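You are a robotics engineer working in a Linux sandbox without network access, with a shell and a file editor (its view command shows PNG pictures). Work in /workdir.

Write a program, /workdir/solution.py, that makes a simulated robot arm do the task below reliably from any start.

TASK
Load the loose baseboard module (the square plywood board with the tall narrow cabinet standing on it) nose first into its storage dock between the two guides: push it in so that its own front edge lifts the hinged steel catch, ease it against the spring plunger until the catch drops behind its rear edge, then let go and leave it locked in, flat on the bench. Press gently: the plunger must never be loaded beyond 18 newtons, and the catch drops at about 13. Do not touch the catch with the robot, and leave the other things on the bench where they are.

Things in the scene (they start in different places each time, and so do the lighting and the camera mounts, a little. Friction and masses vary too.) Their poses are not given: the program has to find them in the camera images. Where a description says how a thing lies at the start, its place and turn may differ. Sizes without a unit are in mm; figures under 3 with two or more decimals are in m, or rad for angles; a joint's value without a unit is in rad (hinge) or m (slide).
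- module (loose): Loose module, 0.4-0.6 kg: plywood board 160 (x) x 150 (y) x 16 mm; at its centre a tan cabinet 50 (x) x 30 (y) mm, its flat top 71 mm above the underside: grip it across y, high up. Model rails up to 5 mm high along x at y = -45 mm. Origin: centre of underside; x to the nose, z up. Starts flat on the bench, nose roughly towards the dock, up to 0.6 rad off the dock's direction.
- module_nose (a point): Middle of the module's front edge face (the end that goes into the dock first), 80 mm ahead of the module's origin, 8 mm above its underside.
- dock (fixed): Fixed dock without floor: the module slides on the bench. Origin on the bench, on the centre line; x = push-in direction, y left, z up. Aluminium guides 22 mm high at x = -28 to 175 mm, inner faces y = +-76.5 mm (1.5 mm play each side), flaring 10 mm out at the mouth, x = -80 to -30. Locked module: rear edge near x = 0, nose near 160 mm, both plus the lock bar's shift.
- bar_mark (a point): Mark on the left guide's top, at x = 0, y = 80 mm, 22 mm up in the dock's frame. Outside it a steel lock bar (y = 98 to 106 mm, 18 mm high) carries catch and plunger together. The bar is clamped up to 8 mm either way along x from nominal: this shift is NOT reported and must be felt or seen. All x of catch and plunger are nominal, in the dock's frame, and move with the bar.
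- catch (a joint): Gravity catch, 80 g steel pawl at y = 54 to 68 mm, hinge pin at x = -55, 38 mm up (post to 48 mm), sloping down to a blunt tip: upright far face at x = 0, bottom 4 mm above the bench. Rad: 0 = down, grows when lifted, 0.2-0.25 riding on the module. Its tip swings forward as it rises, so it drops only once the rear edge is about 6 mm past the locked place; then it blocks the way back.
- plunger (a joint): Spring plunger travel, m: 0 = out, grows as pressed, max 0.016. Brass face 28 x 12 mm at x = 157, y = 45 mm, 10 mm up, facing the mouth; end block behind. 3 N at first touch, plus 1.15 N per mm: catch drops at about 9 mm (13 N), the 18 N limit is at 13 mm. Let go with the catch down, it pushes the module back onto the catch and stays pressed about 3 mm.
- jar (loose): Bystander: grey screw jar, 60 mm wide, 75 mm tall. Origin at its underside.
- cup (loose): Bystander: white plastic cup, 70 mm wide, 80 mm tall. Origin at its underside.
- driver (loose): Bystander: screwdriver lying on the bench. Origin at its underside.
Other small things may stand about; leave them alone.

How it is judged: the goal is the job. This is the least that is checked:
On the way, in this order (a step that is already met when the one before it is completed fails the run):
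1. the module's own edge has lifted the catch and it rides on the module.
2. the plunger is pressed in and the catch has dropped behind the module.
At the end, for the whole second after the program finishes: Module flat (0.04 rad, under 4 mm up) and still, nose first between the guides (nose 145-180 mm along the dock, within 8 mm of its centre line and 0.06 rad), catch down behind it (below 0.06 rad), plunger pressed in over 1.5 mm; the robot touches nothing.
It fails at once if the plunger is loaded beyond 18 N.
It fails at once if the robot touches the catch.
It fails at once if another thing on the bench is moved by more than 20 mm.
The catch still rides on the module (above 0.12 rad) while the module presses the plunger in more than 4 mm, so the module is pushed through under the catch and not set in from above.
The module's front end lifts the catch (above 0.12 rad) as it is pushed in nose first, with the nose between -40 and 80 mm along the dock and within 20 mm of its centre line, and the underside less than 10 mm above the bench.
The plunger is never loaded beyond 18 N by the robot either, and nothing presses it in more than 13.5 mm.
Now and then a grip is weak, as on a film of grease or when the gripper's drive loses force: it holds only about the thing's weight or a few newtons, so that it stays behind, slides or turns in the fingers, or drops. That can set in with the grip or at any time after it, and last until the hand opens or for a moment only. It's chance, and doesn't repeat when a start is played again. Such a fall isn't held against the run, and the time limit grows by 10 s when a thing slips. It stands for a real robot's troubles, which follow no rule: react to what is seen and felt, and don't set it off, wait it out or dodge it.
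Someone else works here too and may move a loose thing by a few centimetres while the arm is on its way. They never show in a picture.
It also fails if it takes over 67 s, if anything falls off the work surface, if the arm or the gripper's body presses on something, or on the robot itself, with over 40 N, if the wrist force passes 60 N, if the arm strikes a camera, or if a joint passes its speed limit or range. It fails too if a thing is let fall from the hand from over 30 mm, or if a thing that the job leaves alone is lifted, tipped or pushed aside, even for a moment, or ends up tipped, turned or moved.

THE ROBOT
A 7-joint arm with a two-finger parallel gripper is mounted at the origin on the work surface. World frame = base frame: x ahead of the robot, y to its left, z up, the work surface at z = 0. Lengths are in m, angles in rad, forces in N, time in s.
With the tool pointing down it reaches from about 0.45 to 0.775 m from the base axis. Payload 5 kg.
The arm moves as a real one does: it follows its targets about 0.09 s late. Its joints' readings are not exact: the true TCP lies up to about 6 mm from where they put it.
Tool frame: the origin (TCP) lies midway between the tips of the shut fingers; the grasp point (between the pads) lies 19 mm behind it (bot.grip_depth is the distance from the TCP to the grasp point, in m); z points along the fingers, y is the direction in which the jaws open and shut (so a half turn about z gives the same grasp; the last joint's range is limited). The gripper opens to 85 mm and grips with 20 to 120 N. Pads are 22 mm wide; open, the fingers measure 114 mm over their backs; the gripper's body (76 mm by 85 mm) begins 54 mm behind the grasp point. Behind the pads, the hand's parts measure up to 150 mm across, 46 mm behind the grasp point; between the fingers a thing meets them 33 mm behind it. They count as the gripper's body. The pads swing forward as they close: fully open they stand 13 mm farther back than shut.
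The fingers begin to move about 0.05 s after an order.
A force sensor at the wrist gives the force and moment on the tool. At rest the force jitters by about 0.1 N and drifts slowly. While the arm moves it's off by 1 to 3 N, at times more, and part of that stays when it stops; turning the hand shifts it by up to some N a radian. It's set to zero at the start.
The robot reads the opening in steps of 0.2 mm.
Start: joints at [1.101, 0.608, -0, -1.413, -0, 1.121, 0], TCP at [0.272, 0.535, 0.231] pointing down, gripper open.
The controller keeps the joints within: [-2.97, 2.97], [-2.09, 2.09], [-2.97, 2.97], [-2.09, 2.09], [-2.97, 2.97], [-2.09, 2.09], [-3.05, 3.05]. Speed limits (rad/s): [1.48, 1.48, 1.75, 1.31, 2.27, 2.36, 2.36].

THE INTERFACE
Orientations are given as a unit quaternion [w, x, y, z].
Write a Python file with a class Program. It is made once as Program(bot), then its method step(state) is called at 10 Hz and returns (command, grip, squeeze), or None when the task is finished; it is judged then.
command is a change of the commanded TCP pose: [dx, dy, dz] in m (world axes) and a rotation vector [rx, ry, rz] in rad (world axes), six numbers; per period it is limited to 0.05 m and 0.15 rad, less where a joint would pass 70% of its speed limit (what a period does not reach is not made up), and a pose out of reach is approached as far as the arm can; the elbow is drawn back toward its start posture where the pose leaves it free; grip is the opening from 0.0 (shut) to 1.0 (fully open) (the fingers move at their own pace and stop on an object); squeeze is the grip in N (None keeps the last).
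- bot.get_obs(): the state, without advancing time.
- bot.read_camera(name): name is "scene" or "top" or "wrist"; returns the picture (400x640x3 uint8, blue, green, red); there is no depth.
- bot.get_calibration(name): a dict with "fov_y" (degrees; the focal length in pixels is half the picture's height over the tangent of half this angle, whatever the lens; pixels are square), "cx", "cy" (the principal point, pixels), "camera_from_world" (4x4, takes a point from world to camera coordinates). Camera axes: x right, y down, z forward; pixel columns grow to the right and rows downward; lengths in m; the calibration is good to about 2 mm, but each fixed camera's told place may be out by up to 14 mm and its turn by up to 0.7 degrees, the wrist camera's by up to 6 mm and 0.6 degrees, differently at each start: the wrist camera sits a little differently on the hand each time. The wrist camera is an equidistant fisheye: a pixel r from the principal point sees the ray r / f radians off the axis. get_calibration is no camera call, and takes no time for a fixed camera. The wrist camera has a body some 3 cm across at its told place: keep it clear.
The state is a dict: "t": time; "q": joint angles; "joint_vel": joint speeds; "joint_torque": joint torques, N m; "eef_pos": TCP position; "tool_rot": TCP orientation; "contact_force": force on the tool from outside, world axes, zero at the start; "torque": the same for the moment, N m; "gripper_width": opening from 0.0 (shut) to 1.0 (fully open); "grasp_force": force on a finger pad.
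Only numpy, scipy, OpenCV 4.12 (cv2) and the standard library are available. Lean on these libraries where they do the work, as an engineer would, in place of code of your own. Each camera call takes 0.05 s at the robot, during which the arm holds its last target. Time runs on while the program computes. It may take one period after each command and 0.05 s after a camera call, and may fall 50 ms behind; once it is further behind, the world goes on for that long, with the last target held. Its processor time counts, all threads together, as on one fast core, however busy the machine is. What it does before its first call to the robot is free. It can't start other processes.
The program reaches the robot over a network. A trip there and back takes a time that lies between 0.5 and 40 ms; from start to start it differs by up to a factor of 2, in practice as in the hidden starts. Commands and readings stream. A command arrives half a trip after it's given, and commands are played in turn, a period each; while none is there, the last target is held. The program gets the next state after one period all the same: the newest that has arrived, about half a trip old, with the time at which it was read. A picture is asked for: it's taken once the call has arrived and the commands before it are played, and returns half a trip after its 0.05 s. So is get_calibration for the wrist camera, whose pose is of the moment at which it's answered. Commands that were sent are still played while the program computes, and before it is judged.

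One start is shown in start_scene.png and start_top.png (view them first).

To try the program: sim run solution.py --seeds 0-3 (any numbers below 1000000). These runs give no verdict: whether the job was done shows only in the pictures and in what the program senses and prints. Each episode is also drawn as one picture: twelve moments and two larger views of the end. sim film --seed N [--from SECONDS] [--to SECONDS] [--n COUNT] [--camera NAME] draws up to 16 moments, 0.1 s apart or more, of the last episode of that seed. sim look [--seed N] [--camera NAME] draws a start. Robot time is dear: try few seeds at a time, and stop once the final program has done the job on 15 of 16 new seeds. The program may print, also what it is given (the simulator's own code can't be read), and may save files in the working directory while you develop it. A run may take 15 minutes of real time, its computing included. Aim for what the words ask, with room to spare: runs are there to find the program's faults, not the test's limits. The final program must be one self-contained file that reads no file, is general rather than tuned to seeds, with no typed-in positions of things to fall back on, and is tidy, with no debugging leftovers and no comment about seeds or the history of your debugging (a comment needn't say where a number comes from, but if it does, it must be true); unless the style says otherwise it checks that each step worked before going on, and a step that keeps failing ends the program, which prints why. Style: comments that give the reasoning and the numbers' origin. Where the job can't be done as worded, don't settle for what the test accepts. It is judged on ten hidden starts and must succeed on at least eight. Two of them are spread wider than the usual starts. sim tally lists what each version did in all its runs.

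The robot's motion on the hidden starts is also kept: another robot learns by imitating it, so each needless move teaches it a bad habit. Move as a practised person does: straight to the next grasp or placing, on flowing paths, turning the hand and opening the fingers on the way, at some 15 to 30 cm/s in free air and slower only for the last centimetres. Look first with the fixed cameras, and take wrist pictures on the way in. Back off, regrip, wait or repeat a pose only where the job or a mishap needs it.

View /workdir/start_scene.png

View /workdir/start_top.png

```bash
cd /workdir; ls -la; sim --help; sim run --help; sim look --help; sim film --help; nproc; python3 -c "import cv2,scipy;print(cv2.__version__,scipy.__version__)"
```

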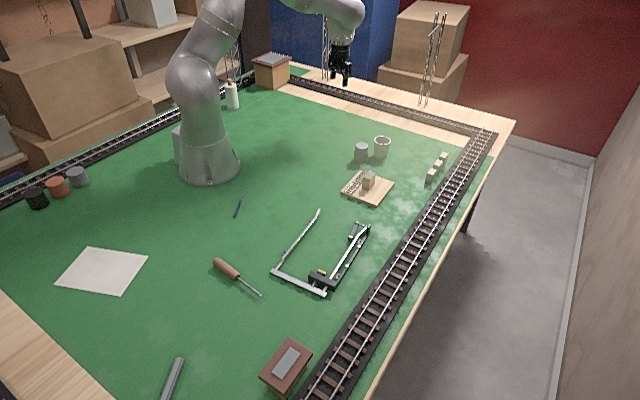

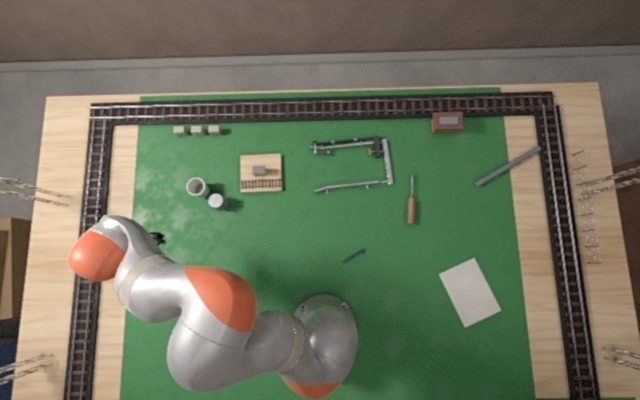

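```text
total 756
drwxr-xr-x  3 agent agent   4096 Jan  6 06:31 .
drwxr-xr-x 23 root  root    4096 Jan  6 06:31 ..
drwxr-xr-x  2 agent agent   4096 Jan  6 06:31 pics
-rw-r--r--  1 agent agent 413546 Jan  1  1970 start_scene.png
-rw-r--r--  1 agent agent 347161 Jan  1  1970 start_top.png
usage: sim [-h] {run,look,film,tally} ...

positional arguments:
  {run,look,film,tally}

options:
  -h, --help            show this help message and exit
usage: sim run [-h] [--seeds SEEDS] [--film] program

positional arguments:
  program

options:
  -h, --help     show this help message and exit
  --seeds SEEDS
  --film
usage: sim look [-h] [--seed SEED] [--camera CAMERA]

options:
  -h, --help       show this help message and exit
  --seed SEED
  --camera CAMERA
usage: sim film [-h] [--seed SEED] [--from START] [--to STOP] [--n N]
                [--camera CAMERA]

options:
  -h, --help       show this help message and exit
  --seed SEED
  --from START
  --to STOP
  --n N
  --camera CAMERA
4
4.12.0 1.16.1
```

```bash
cd /workdir; mkdir -p data; cat > grab.py <<'E'
import numpy as np, cv2, pickle, time, os
class Program:
    def __init__(s,bot):
        s.bot=bot
        d={'obs':bot.get_obs()}
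        for n in ('scene','top','wrist'):
            d[n]=bot.read_camera(n); d[n+'_cal']=bot.get_calibration(n)
        k=len([f for f in os.listdir('/workdir/data') if f.startswith('s')])
        pickle.dump(d,open('/workdir/data/s%02d.pkl'%k,'wb'))
        if k<2:
            np.set_printoptions(precision=4,suppress=True)
            print(d['obs'],d['scene_cal'],d['top_cal'],d['wrist_cal'],bot.grip_depth, [a for a in dir(bot) if a[0]!='_'])
    def step(s,st): return None
E
time sim run grab.py --seeds 0-11; ls data pics; sim tally
```

```text
seed 0: ran (1.59 s)
  peaks (forces smoothed over 0.04 s; joint_speed as a share of its limit): {'wrist_N': 0.02, 'joint_speed': 0.0}
seed 1: ran (1.52 s)
  peaks (forces smoothed over 0.04 s; joint_speed as a share of its limit): {'wrist_N': 0.02, 'joint_speed': 0.0}
  printed:
    {'t': 0.0, 'q': array([ 1.101 ,  0.6078,  0.    , -1.4132,  0.    ,  1.1206, -0.    ]), 'joint_vel': array([-0.0029, -0.0004,  0.0038,  0.0027,  0.0019,  0.003 ,  0.0014]), 'joint_torque': array([ -0.006 , -58.5099,  -0.5006,  23.8551,  -0.6372,   0.0067,
             0.0062]), 'eef_pos': array([0.2716, 0.535 , 0.2313]), 'tool_rot': array([ 0.    ,  0.8523,  0.5231, -0.    ]), 'contact_force': array([0., 0., 0.]), 'torque': array([ 0.0066, -0.0152,  0.0045]), 'grasp_force': 0.0, 'gripper_width': 1.0009953161592504} {'fov_y': 56.105787982065564, 'cx': 319.4443746025282, 'cy': 197.1273557400975, 'camera_from_world': array([[ 0.8425,  0.5386,  0.0102, -0.4406],
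           [ 0.3488, -0.5309, -0.7723, -0.1282],
           [-0.4106,  0.6542, -0.6352,  1.5284],
           [ 0.    ,  0.    ,  0.    ,  1.    ]])} {'fov_y': 55.514957229997236, 'cx': 313.10081183887, 'cy': 194.59974945115073, 'camera_from_world': array([[-0.0364, -0.9992, -0.0146,  0.0495],
           [-0.9782,  0.0386, -0.2042,  0.5033],
           [ 0.2046,  0.0069, -0.9788,  1.4174],
           [ 0.    ,  0.    ,  0.    ,  1.    ]])} {'fov_y': 65.70646984690485, 'cx': 316.8769699179039, 'cy': 194.19359498156263, 'camera_from_world': array([[ 0.891 , -0.454 ,  0.0003, -0.0218],
           [-0.429 , -0.8417,  0.328 ,  0.5244],
           [-0.1486, -0.2924, -0.9447,  0.5781],
           [ 0.    ,  0.    ,  0.    ,  1.    ]])} 0.0187 ['PlanningError', 'get_calibration', 'get_obs', 'grip_depth', 'read_camera']
seed 2: ran (1.56 s)
  peaks (forces smoothed over 0.04 s; joint_speed as a share of its limit): {'wrist_N': 0.02, 'joint_speed': 0.0}
seed 3: ran (1.57 s)
  peaks (forces smoothed over 0.04 s; joint_speed as a share of its limit): {'wrist_N': 0.02, 'joint_speed': 0.0}
  printed:
    {'t': 0.0, 'q': array([ 1.101 ,  0.6078, -0.    , -1.4132,  0.    ,  1.1206,  0.    ]), 'joint_vel': array([ 0.0002,  0.0015, -0.0004, -0.0018, -0.0001, -0.0015, -0.    ]), 'joint_torque': array([ -0.0001, -58.5133,  -0.5073,  23.8407,  -0.6415,   0.0085,
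             0.0076]), 'eef_pos': array([0.2716, 0.535 , 0.2313]), 'tool_rot': array([ 0.    ,  0.8523,  0.5231, -0.    ]), 'contact_force': array([0., 0., 0.]), 'torque': array([-0.0044, -0.0061, -0.0094]), 'grasp_force': 0.0, 'gripper_width': 1.0009953161592504} {'fov_y': 56.105787982065564, 'cx': 319.4443746025282, 'cy': 197.1273557400975, 'camera_from_world': array([[ 0.8344,  0.5511, -0.0041, -0.4295],
           [ 0.3627, -0.5547, -0.7488, -0.1583],
           [-0.4149,  0.6234, -0.6628,  1.5424],
           [ 0.    ,  0.    ,  0.    ,  1.    ]])} {'fov_y': 55.514957229997236, 'cx': 313.10081183887, 'cy': 194.59974945115073, 'camera_from_world': array([[ 0.0234, -0.9997,  0.0011,  0.0099],
           [-0.9839, -0.0232, -0.1774,  0.4982],
           [ 0.1774,  0.003 , -0.9841,  1.4388],
           [ 0.    ,  0.    ,  0.    ,  1.    ]])} {'fov_y': 65.70646984690485, 'cx': 316.8769699179039, 'cy': 194.19359498156263, 'camera_from_world': array([[ 0.891 , -0.454 ,  0.0003, -0.0218],
           [-0.429 , -0.8417,  0.328 ,  0.5244],
           [-0.1486, -0.2924, -0.9447,  0.5781],
           [ 0.    ,  0.    ,  0.    ,  1.    ]])} 0.0187 ['PlanningError', 'get_calibration', 'get_obs', 'grip_depth', 'read_camera']
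seed 4: ran (1.6 s)
  peaks (forces smoothed over 0.04 s; joint_speed as a share of its limit): {'wrist_N': 0.02, 'joint_speed': 0.0}
seed 5: ran (1.56 s)
  peaks (forces smoothed over 0.04 s; joint_speed as a share of its limit): {'wrist_N': 0.02, 'joint_speed': 0.0}
seed 6: ran (1.57 s)
  peaks (forces smoothed over 0.04 s; joint_speed as a share of its limit): {'wrist_N': 0.02, 'joint_speed': 0.0}
seed 7: ran (1.56 s)
  peaks (forces smoothed over 0.04 s; joint_speed as a share of its limit): {'wrist_N': 0.02, 'joint_speed': 0.0}
seed 8: ran (1.57 s)
  peaks (forces smoothed over 0.04 s; joint_speed as a share of its limit): {'wrist_N': 0.02, 'joint_speed': 0.0}
seed 9: ran (1.52 s)
  peaks (forces smoothed over 0.04 s; joint_speed as a share of its limit): {'wrist_N': 0.02, 'joint_speed': 0.0}
seed 10: ran (1.57 s)
  peaks (forces smoothed over 0.04 s; joint_speed as a share of its limit): {'wrist_N': 0.02, 'joint_speed': 0.0}
seed 11: ran (1.54 s)
  peaks (forces smoothed over 0.04 s; joint_speed as a share of its limit): {'wrist_N': 0.02, 'joint_speed': 0.0}
12 run
data:
s00.pkl
s01.pkl
s02.pkl
s03.pkl
s04.pkl
s05.pkl
s06.pkl
s07.pkl
s08.pkl
s09.pkl
s10.pkl
s11.pkl

pics:
version 1, grab.py: 12 runs, on seeds 0-11; peak wrist force 0 N, highest fall 0 mm, largest shift of a thing to be left alone 0 mm
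The program as it stands hasn't run.

real	0m12.783s
user	0m0.028s
sys	0m0.000s
```

```bash
cd /workdir; cat > v1.py <<'E'
import pickle,cv2,numpy as np,glob
D=[pickle.load(open(f,'rb')) for f in sorted(glob.glob('data/s*.pkl'))]
for n in ('top','scene'):
    ims=[d[n] for d in D]
    cv2.imwrite(f'pics/all_{n}.png',np.vstack([np.hstack(ims[i:i+3]) for i in range(0,12,3)]))
cv2.imwrite('pics/w.png',D[0]['wrist'])
np.set_printoptions(precision=4,suppress=True)
from scipy.spatial.transform import Rotation as R
for d in D[:4]:
    for n in ('top','scene'): print(n,np.linalg.inv(d[n+'_cal']['camera_from_world'])[:3,3])
    T=np.eye(4);o=d['obs'];T[:3,:3]=R.from_quat(o['tool_rot'],scalar_first=True).as_matrix();T[:3,3]=o['eef_pos']
    print(np.linalg.inv(T)@np.linalg.inv(d['wrist_cal']['camera_from_world']))
E
python3 v1.py
```

View /workdir/pics/all_top.png

View /workdir/pics/all_scene.png

View /workdir/pics/w.png

```text
top [0.2041 0.0203 1.4908]
scene [ 1.0435 -0.8306  0.8762]
[[-0.0014 -0.9447 -0.328   0.085 ]
 [ 1.     -0.0014 -0.0002  0.0226]
 [-0.0003 -0.328   0.9447 -0.1428]
 [ 0.      0.      0.      1.    ]]
top [0.2347 0.0171 1.5043]
scene [ 1.0558 -0.8126  0.902 ]
[[-0.0014 -0.9447 -0.328   0.085 ]
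 [ 1.     -0.0014 -0.0002  0.0226]
 [-0.0003 -0.328   0.9447 -0.1428]
 [ 0.      0.      0.      1.    ]]
top [0.2226 0.0334 1.5051]
scene [ 1.0539 -0.799   0.9001]
[[-0.0014 -0.9447 -0.328   0.085 ]
 [ 1.     -0.0014 -0.0002  0.0226]
 [-0.0003 -0.328   0.9447 -0.1428]
 [ 0.      0.      0.      1.    ]]
top [0.2315 0.0067 1.4761]
scene [ 1.0372 -0.8116  0.9223]
[[-0.0014 -0.9447 -0.328   0.085 ]
 [ 1.     -0.0014 -0.0002  0.0226]
 [-0.0003 -0.328   0.9447 -0.1428]
 [ 0.      0.      0.      1.    ]]
```

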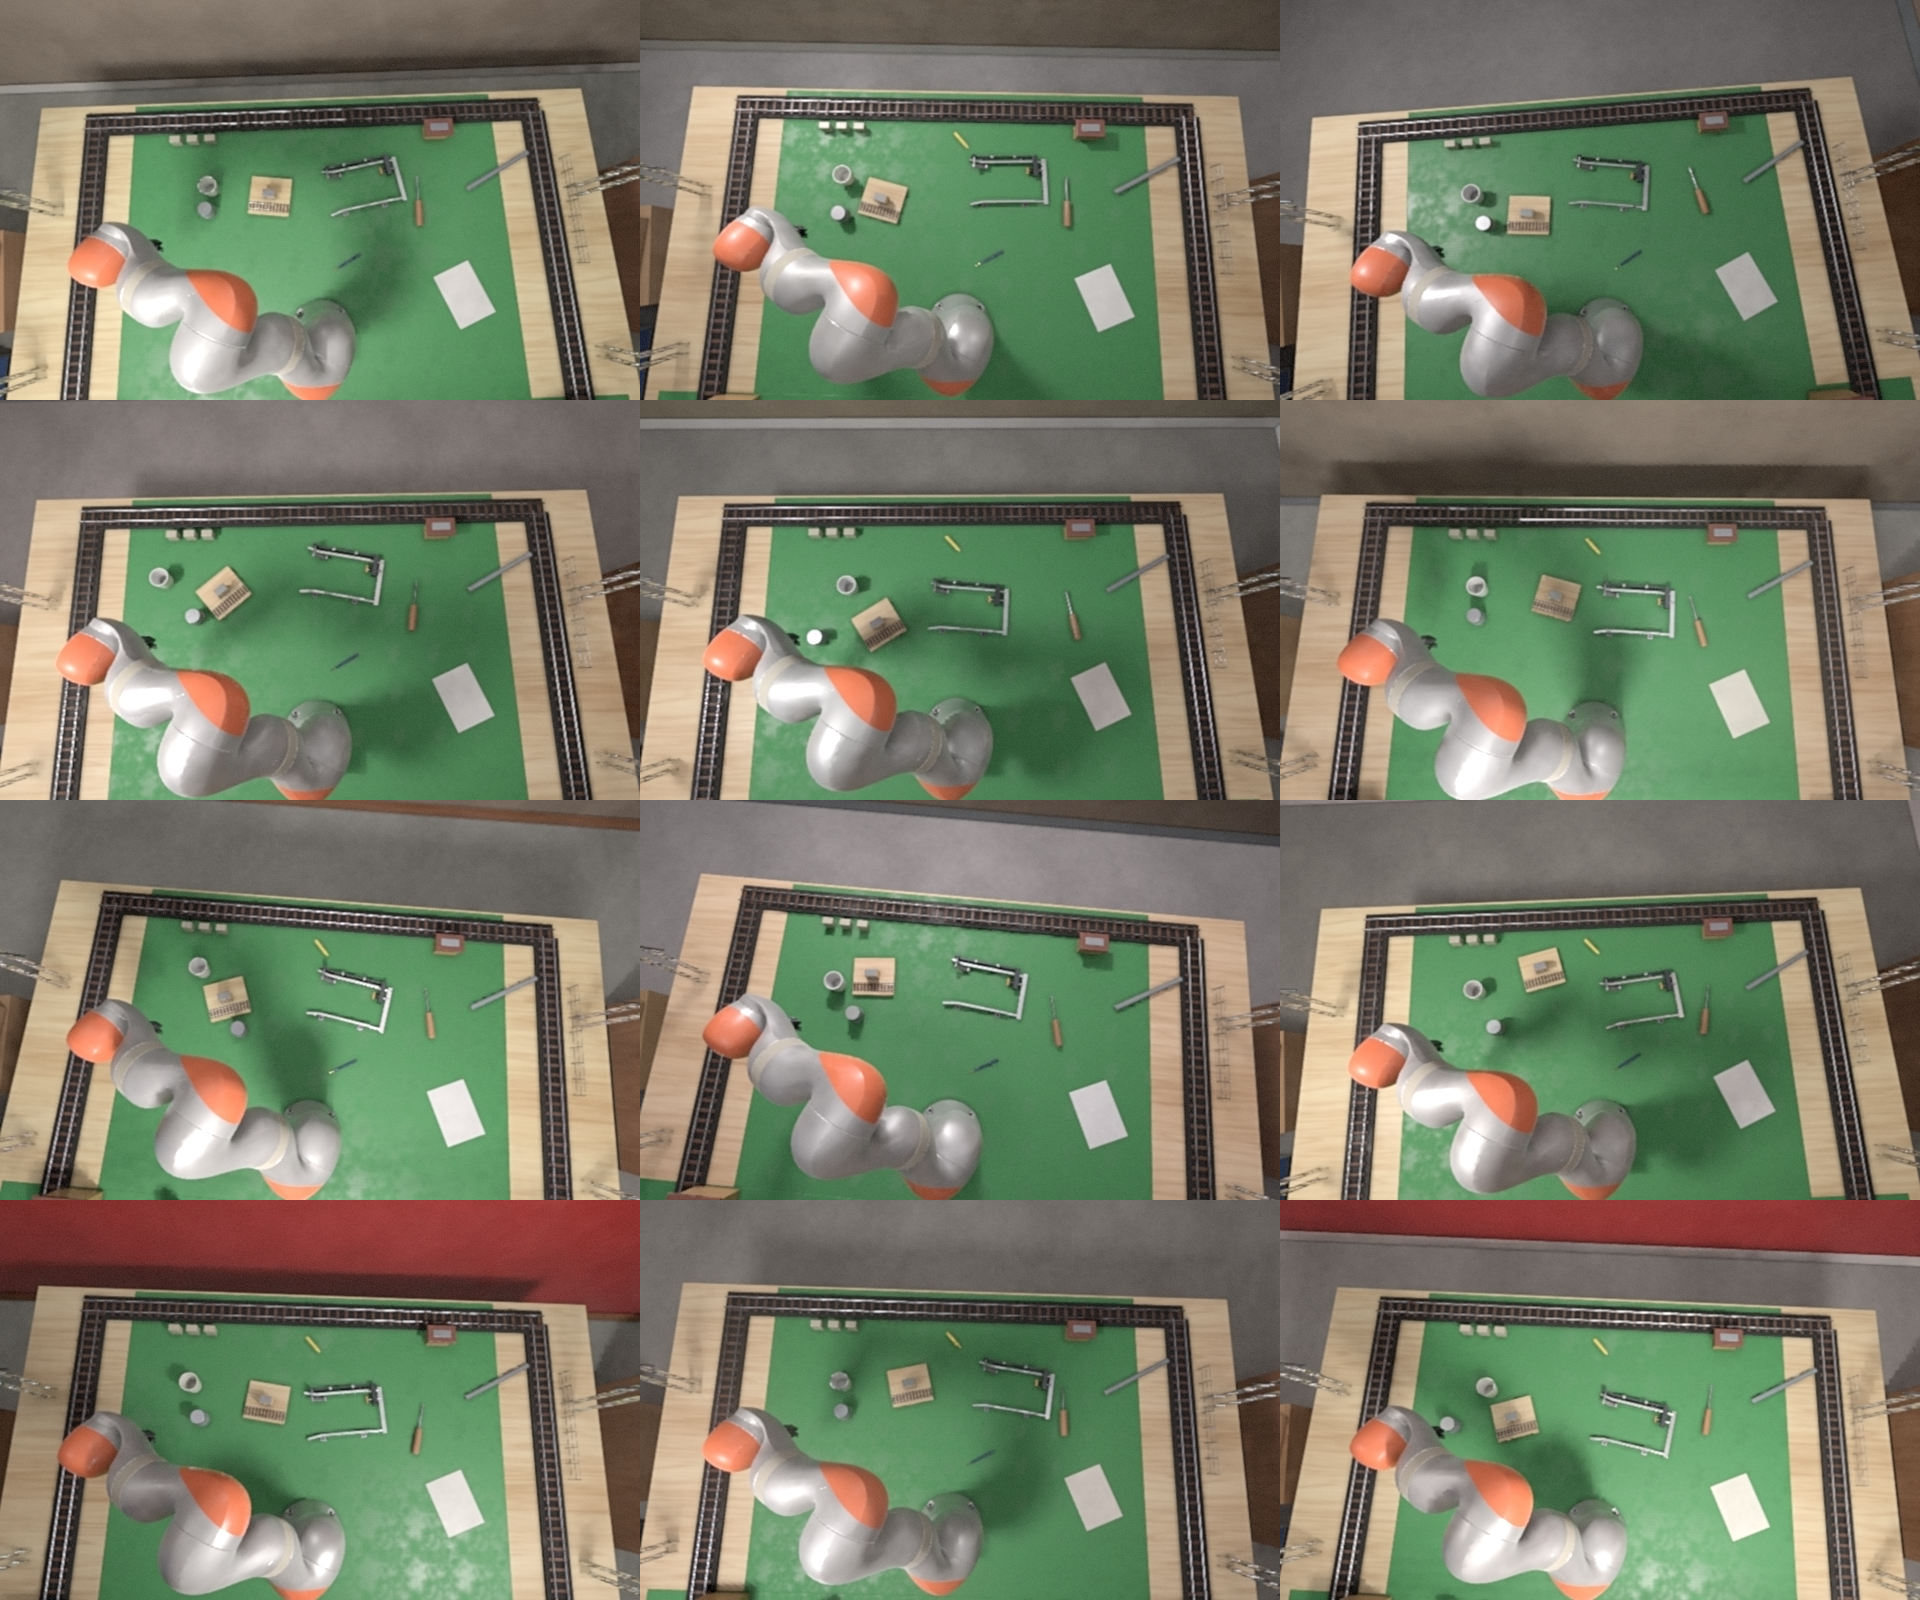

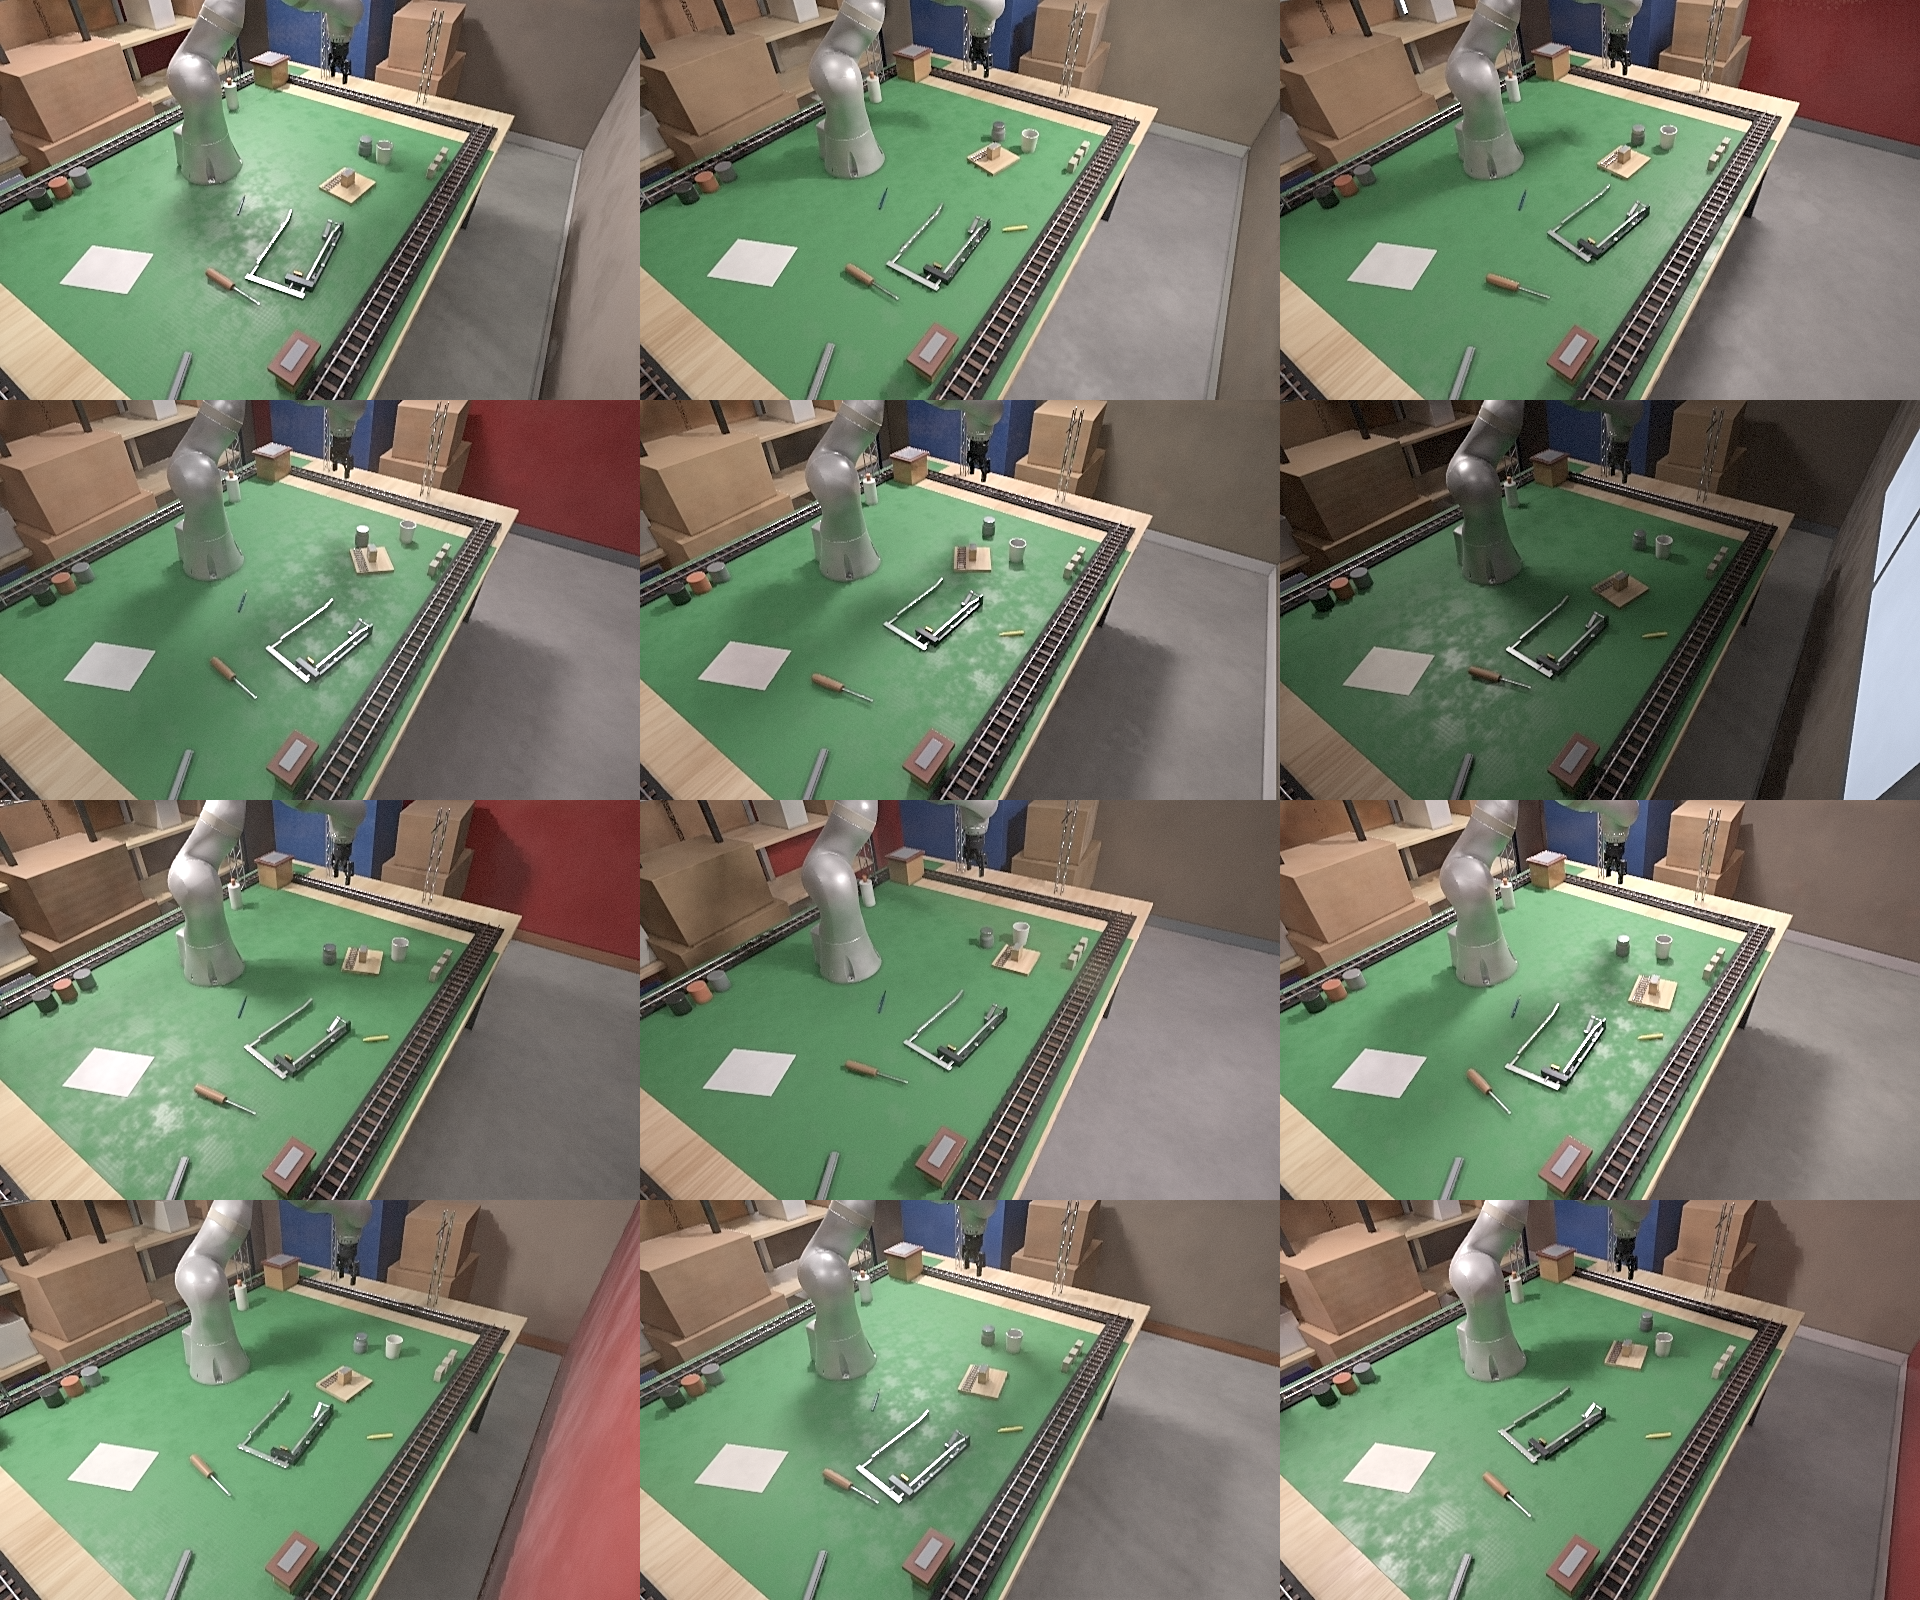

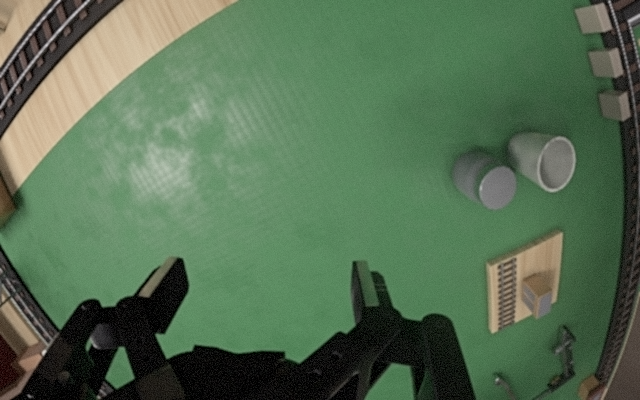

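```bash
cd /workdir; cat > v2.py <<'E'
import pickle,cv2,numpy as np,glob
D=[pickle.load(open(f,'rb')) for f in sorted(glob.glob('data/s*.pkl'))]
def proj(cal,P,fish=False):
    T=cal['camera_from_world'];p=P@T[:3,:3].T+T[:3,3];f=200/np.tan(np.radians(cal['fov_y'])/2)
    if fish:
        r=np.hypot(p[...,0],p[...,1]);s=np.arctan2(r,p[...,2])/r
    else: s=1/p[...,2]
    return np.stack([cal['cx']+f*s*p[...,0],cal['cy']+f*s*p[...,1]],-1).astype(np.float32)
Y,X=np.meshgrid(np.arange(.45,-.45,-.001),np.arange(.85,.4,-.001))
P=np.stack([X,Y,0*X+.016],-1)
rows=[]
for d in D[:4]:
    rows.append(np.hstack([cv2.remap(d[n],proj(d[n+'_cal'],P),None,cv2.INTER_CUBIC) for n in('top','scene')]))
cv2.imwrite('pics/r.png',np.vstack(rows))
E
python3 v2.py
```

View /workdir/pics/r.png

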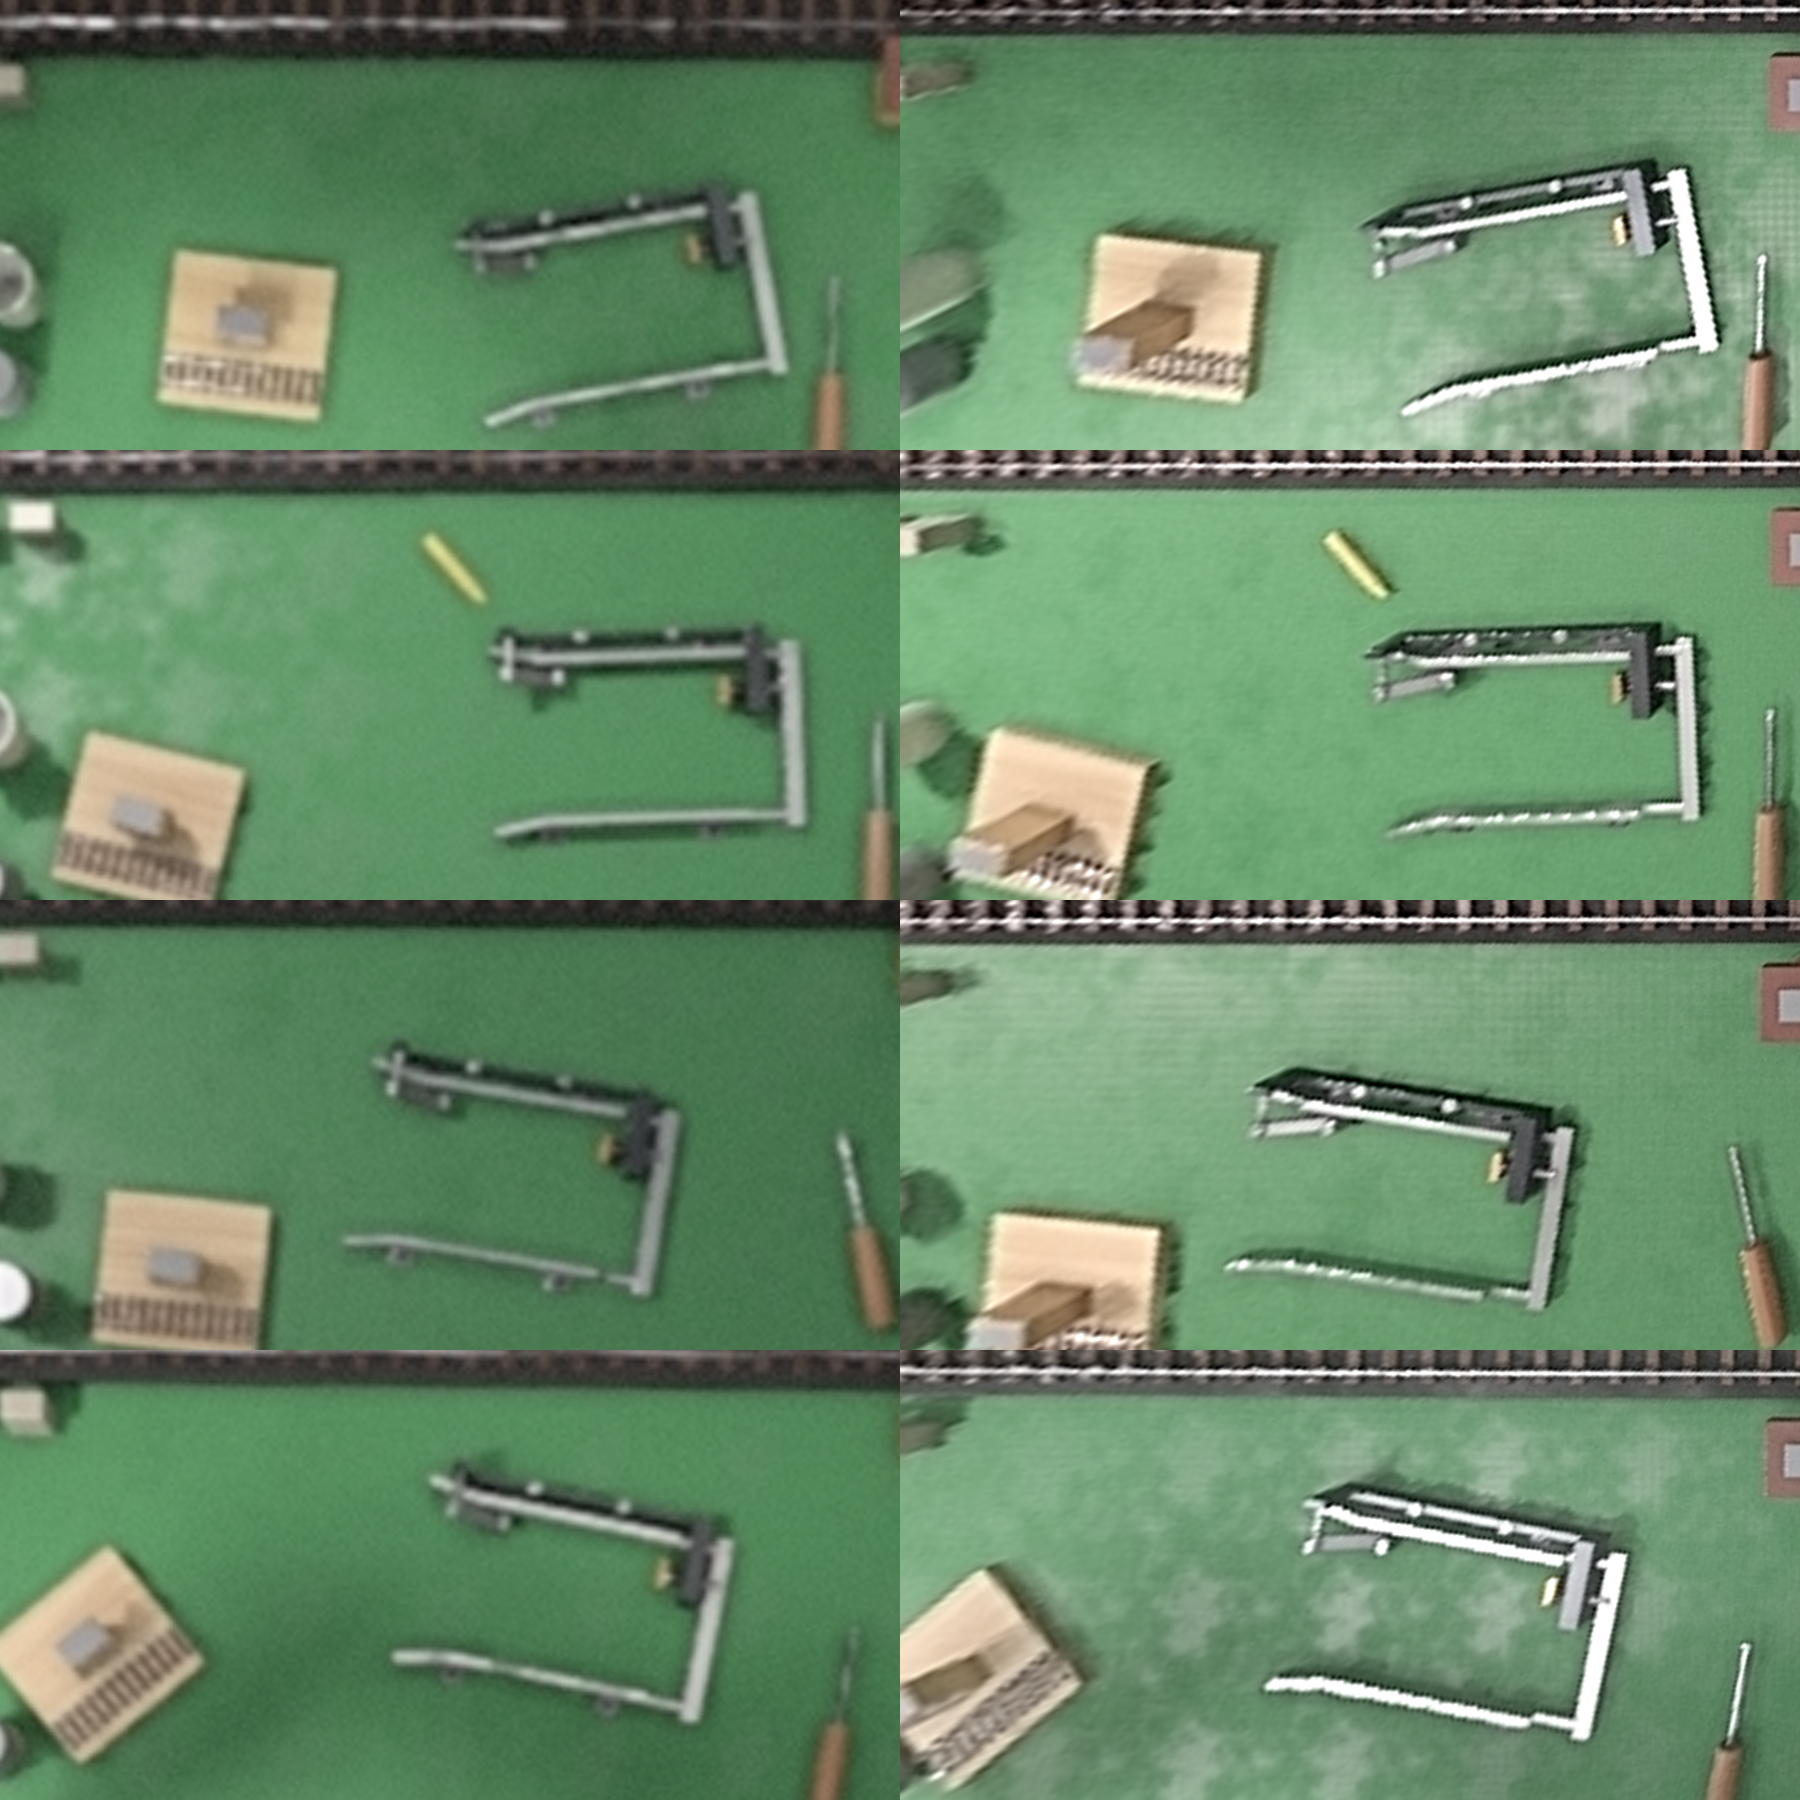

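```bash
cd /workdir; cat > coarse.py <<'E'
import numpy as np, cv2
def proj(cal,P,fish=False):
    T=cal['camera_from_world'];p=P@T[:3,:3].T+T[:3,3];f=200/np.tan(np.radians(cal['fov_y'])/2)
    if fish:
        r=np.hypot(p[...,0],p[...,1]);s=np.arctan2(r,p[...,2])/r
    else: s=1/p[...,2]
    return np.stack([cal['cx']+f*s*p[...,0],cal['cy']+f*s*p[...,1]],-1).astype(np.float32)
RES=.004;X0,Y0=.25,-.6
def rot(a): return np.array([[np.cos(a),-np.sin(a)],[np.sin(a),np.cos(a)]])
def plan(img,cal):
    X,Y=np.meshgrid(X0+RES*np.arange(160),Y0+RES*np.arange(300))
    return cv2.remap(img,proj(cal,np.stack([X,Y,0*X+.018],-1)),None,cv2.INTER_LINEAR).astype(np.float32)
def templ(rects,a,n):
    m=np.zeros((n*4,n*4),np.float32)
    for (x0,x1,y0,y1,v) in rects:
        p=np.array([[x0,y0],[x1,y0],[x1,y1],[x0,y1]])*1e-3@rot(a).T/RES*4+n*2-.5
        cv2.fillConvexPoly(m,np.round(p*16).astype(np.int32),v,cv2.LINE_8,4)
    return cv2.GaussianBlur(cv2.resize(m,(n,n),interpolation=cv2.INTER_AREA),(0,0),.8)
DOCK=[(-100,235,-110,130,-.3),(-80,215,-86,-77,1),(-80,215,77,86,1),(-60,185,86,106,1),(200,218,-86,92,1),(160,190,30,100,1)]
DOCK=[(a-65,b-65,c,d,v) for a,b,c,d,v in DOCK]
MOD=[(-95,95,-90,90,-1),(-80,80,-75,75,1),(-78,78,-60,-30,.3),(-25,25,-15,15,0)]
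def search(m,rects,angs,n):
    best=(-9,)
    for a in angs:
        t=templ(rects,a,n)
        r=cv2.matchTemplate(m,t,cv2.TM_CCOEFF_NORMED);_,v,_,l=cv2.minMaxLoc(r)
        if v>best[0]: best=(v,X0+RES*(l[0]+(n-1)/2),Y0+RES*(l[1]+(n-1)/2),a)
    return best
def coarse(img,cal):
    p=plan(img,cal);B,G,R=cv2.split(p);S=B+G+R+30
    ng=np.clip(1-(2*G-R-B)/S/.15,0,1);tan=np.clip((R-B)/S/.12,0,1)*(R>G)
    v,x,y,a=search(ng*(1-tan),DOCK,-np.pi/2+np.arange(-.6,.61,.03),111)
    dock=np.array([x-.065*np.cos(a),y-.065*np.sin(a),a])
    w,x,y,b=search(tan,MOD,a+np.arange(-.75,.76,.03),67)
    return dock,np.array([x,y,b]),v,w
if __name__=='__main__':
    import pickle,glob,time
    np.set_printoptions(precision=3,suppress=True)
    for f in sorted(glob.glob('data/s*.pkl')):
        d=pickle.load(open(f,'rb'));t=time.time();r=coarse(d['top'],d['top_cal']);print(r,time.time()-t, rot(-r[0][2])@(r[1][:2]-r[0][:2]))
E
python3 coarse.py
```

```text
(array([ 0.53 , -0.108, -1.391]), array([ 0.646, -0.092, -2.141]), 0.7203888297080994, 1.0) 0.13674449920654297 [0.005 0.117]
(array([ 0.554, -0.131, -1.511]), array([ 0.67 ,  0.096, -2.051]), 0.7044358849525452, 1.0) 0.11130881309509277 [-0.22   0.129]
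(array([ 0.58 ,  0.   , -1.721]), array([ 0.702,  0.18 , -2.351]), 0.6816532015800476, 1.0) 0.11169815063476562 [-0.196  0.094]
(array([ 0.612, -0.052, -1.781]), array([ 0.546,  0.356, -2.441]), 0.7367470860481262, 0.7530844211578369) 0.1138310432434082 [-0.386 -0.149]
(array([ 0.464,  0.013, -1.481]), array([ 0.67 ,  0.132, -2.231]), 0.31066522002220154, 1.0) 0.11550021171569824 [-0.1    0.216]
(array([ 0.468, -0.099, -1.541]), array([ 0.63 , -0.308, -2.261]), 0.47029268741607666, 1.0) 0.11041736602783203 [0.214 0.156]
(array([ 0.51 , -0.056, -1.751]), array([ 0.67 ,  0.156, -2.441]), 0.7362527251243591, 1.0) 0.10849285125732422 [-0.237  0.12 ]
(array([ 0.564, -0.031, -1.661]), array([ 0.506, -0.04 , -2.381]), 0.7765532732009888, 1.0) 0.10934066772460938 [ 0.014 -0.057]
(array([ 0.498, -0.111, -1.451]), array([ 0.654,  0.22 , -1.361]), 0.6774937510490417, 0.7883993983268738) 0.10958242416381836 [-0.31   0.194]
(array([ 0.474, -0.075, -1.631]), array([ 0.67 , -0.272, -2.201]), 0.31663691997528076, 1.0) 0.11044836044311523 [0.185 0.208]
(array([ 0.532, -0.172, -1.721]), array([ 0.534,  0.18 , -1.361]), 0.7085705995559692, 0.8176335096359253) 0.11289405822753906 [-0.348 -0.05 ]
(array([ 0.547,  0.146, -2.171]), array([ 0.614, -0.288, -2.771]), 0.22136835753917694, 1.0) 0.10950589179992676 [0.32 0.3 ]
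```

```bash
cd /workdir; cat > v3.py <<'E'
from coarse import *
import pickle,glob
r=[]
for f in sorted(glob.glob('data/s*.pkl')):
    d=pickle.load(open(f,'rb'));p=plan(d['top'],d['top_cal']);B,G,R=cv2.split(p);S=B+G+R+30
    g=(2*G-R-B)/S; t=(R-B)/S
    r.append(np.hstack([p,cv2.cvtColor(128+g*300,8),cv2.cvtColor(128+t*500,8)]))
cv2.imwrite('pics/r.png',np.vstack([np.hstack(r[i:i+4]) for i in (0,4,8)]).clip(0,255).astype(np.uint8))
E
python3 v3.py
```

View /workdir/pics/r.png

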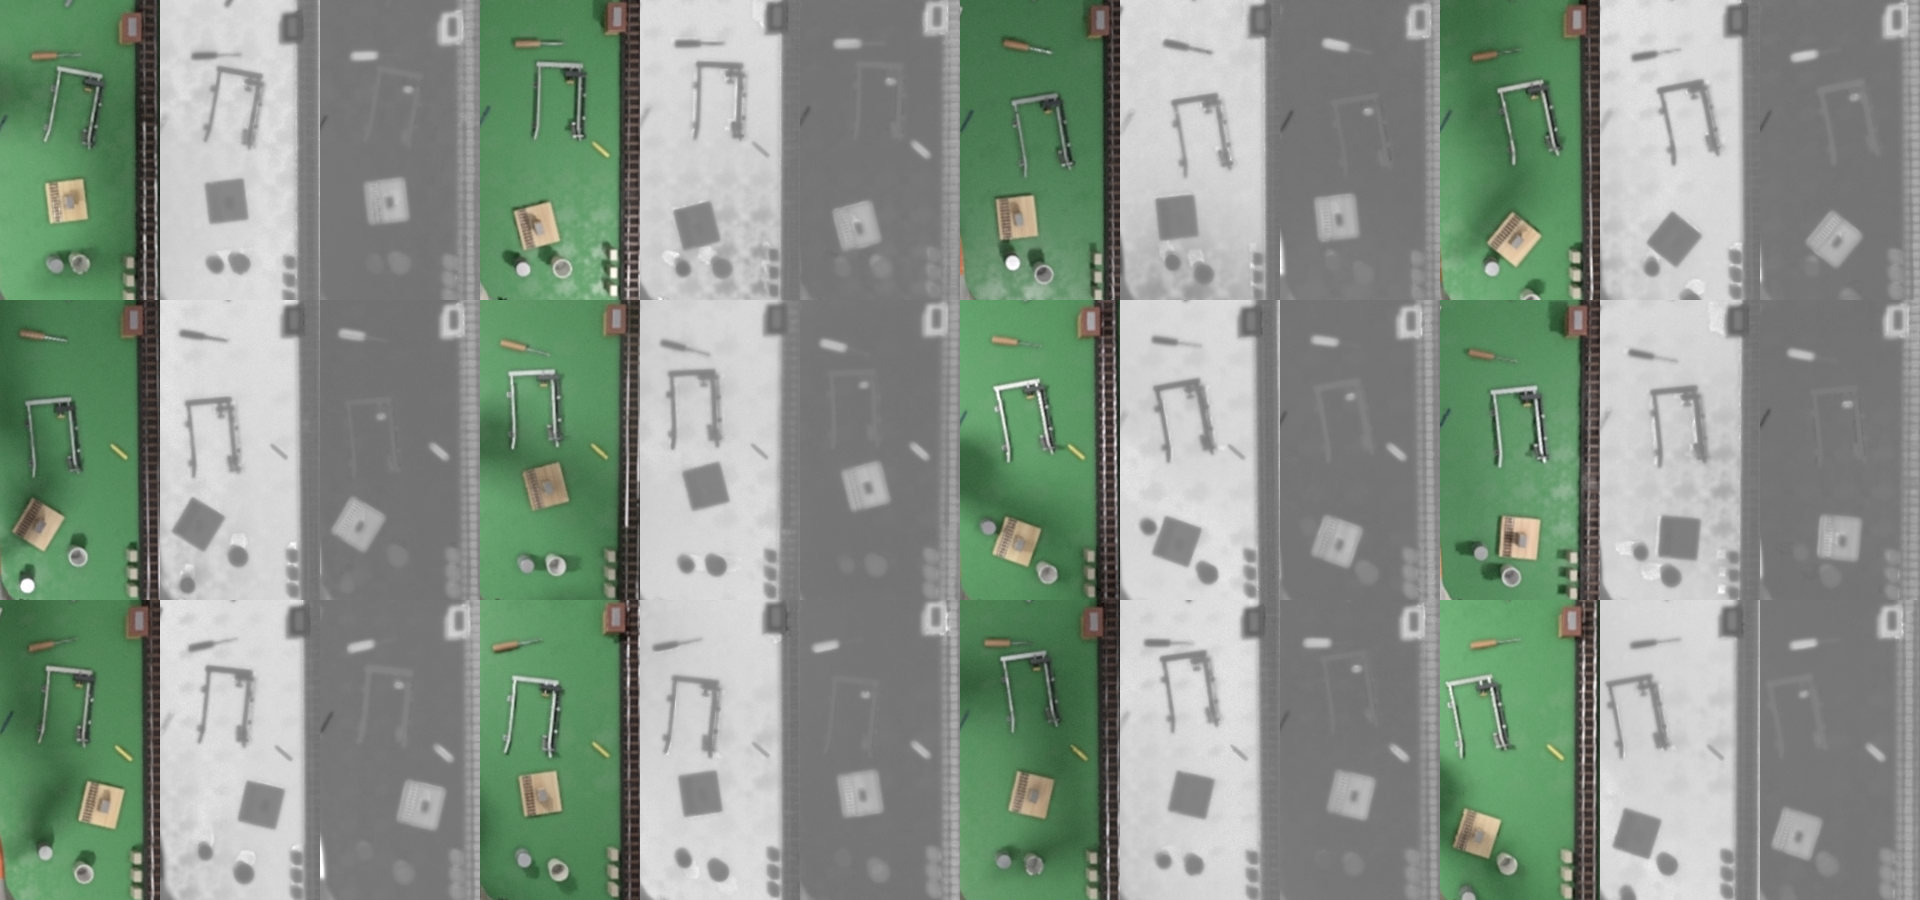

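```bash
cd /workdir; python3 - <<'E'
s=open('coarse.py').read()
s=s.replace("r=cv2.matchTemplate(m,t,cv2.TM_CCOEFF_NORMED);","r=cv2.matchTemplate(m,t,cv2.TM_CCORR)/t[t>0].sum();")
s=s.replace("ng=np.clip(1-(2*G-R-B)/S/.15,0,1);tan=np.clip((R-B)/S/.12,0,1)*(R>G)","g=(2*G-R-B)/S;ng=np.clip((np.median(g)*.8-g)/np.median(g)/.6,0,1);tan=np.clip((R-B)/S/.12,0,1)*(R>G)")
s=s.replace("(-100,235,-110,130,-.3)","(-100,235,-110,130,-.4)")
open('coarse.py','w').write(s)
E
python3 coarse.py
```

```text
(array([ 0.53 , -0.108, -1.391]), array([ 0.514,  0.204, -1.691]), 0.7439509630203247, 0.7711657881736755) 0.11471700668334961 [-0.31  0.04]
(array([ 0.554, -0.131, -1.511]), array([ 0.474,  0.3  , -1.811]), 0.7139363288879395, 0.7144883275032043) 0.09887981414794922 [-0.435 -0.054]
(array([ 0.58 ,  0.   , -1.721]), array([ 0.474,  0.268, -1.691]), 0.6834229826927185, 0.7501435875892639) 0.10322046279907227 [-0.249 -0.145]
(array([ 0.612, -0.052, -1.781]), array([ 0.546,  0.356, -2.441]), 0.7896019220352173, 0.6943289041519165) 0.09784841537475586 [-0.386 -0.149]
(array([ 0.464,  0.013, -1.481]), array([ 0.402,  0.296, -1.031]), 0.2479550838470459, 0.703284740447998) 0.10086941719055176 [-0.288 -0.036]
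(array([ 0.472, -0.099, -1.601]), array([ 0.51 ,  0.144, -1.841]), 0.5146294832229614, 0.7724274396896362) 0.09853076934814453 [-0.244  0.031]
(array([ 0.514, -0.056, -1.751]), array([ 0.478,  0.364, -1.241]), 0.7978562712669373, 0.7275583744049072) 0.09995555877685547 [-0.407 -0.11 ]
(array([ 0.564, -0.031, -1.661]), array([ 0.566,  0.348, -1.481]), 0.8190956711769104, 0.7043552398681641) 0.09882640838623047 [-0.378 -0.032]
(array([ 0.502, -0.111, -1.451]), array([ 0.654,  0.22 , -1.361]), 0.7193601131439209, 0.7806288003921509) 0.09807705879211426 [-0.311  0.19 ]
(array([ 0.472, -0.075, -1.601]), array([ 0.49 ,  0.172, -1.721]), 0.2817796468734741, 0.7502104640007019) 0.10004830360412598 [-0.247  0.011]
(array([ 0.532, -0.172, -1.721]), array([ 0.534,  0.18 , -1.361]), 0.7548032402992249, 0.7579268217086792) 0.09804940223693848 [-0.348 -0.05 ]
(array([ 0.547,  0.146, -2.171]), array([ 0.394,  0.332, -2.831]), 0.14808879792690277, 0.6942573189735413) 0.10059046745300293 [-0.068 -0.231]
```

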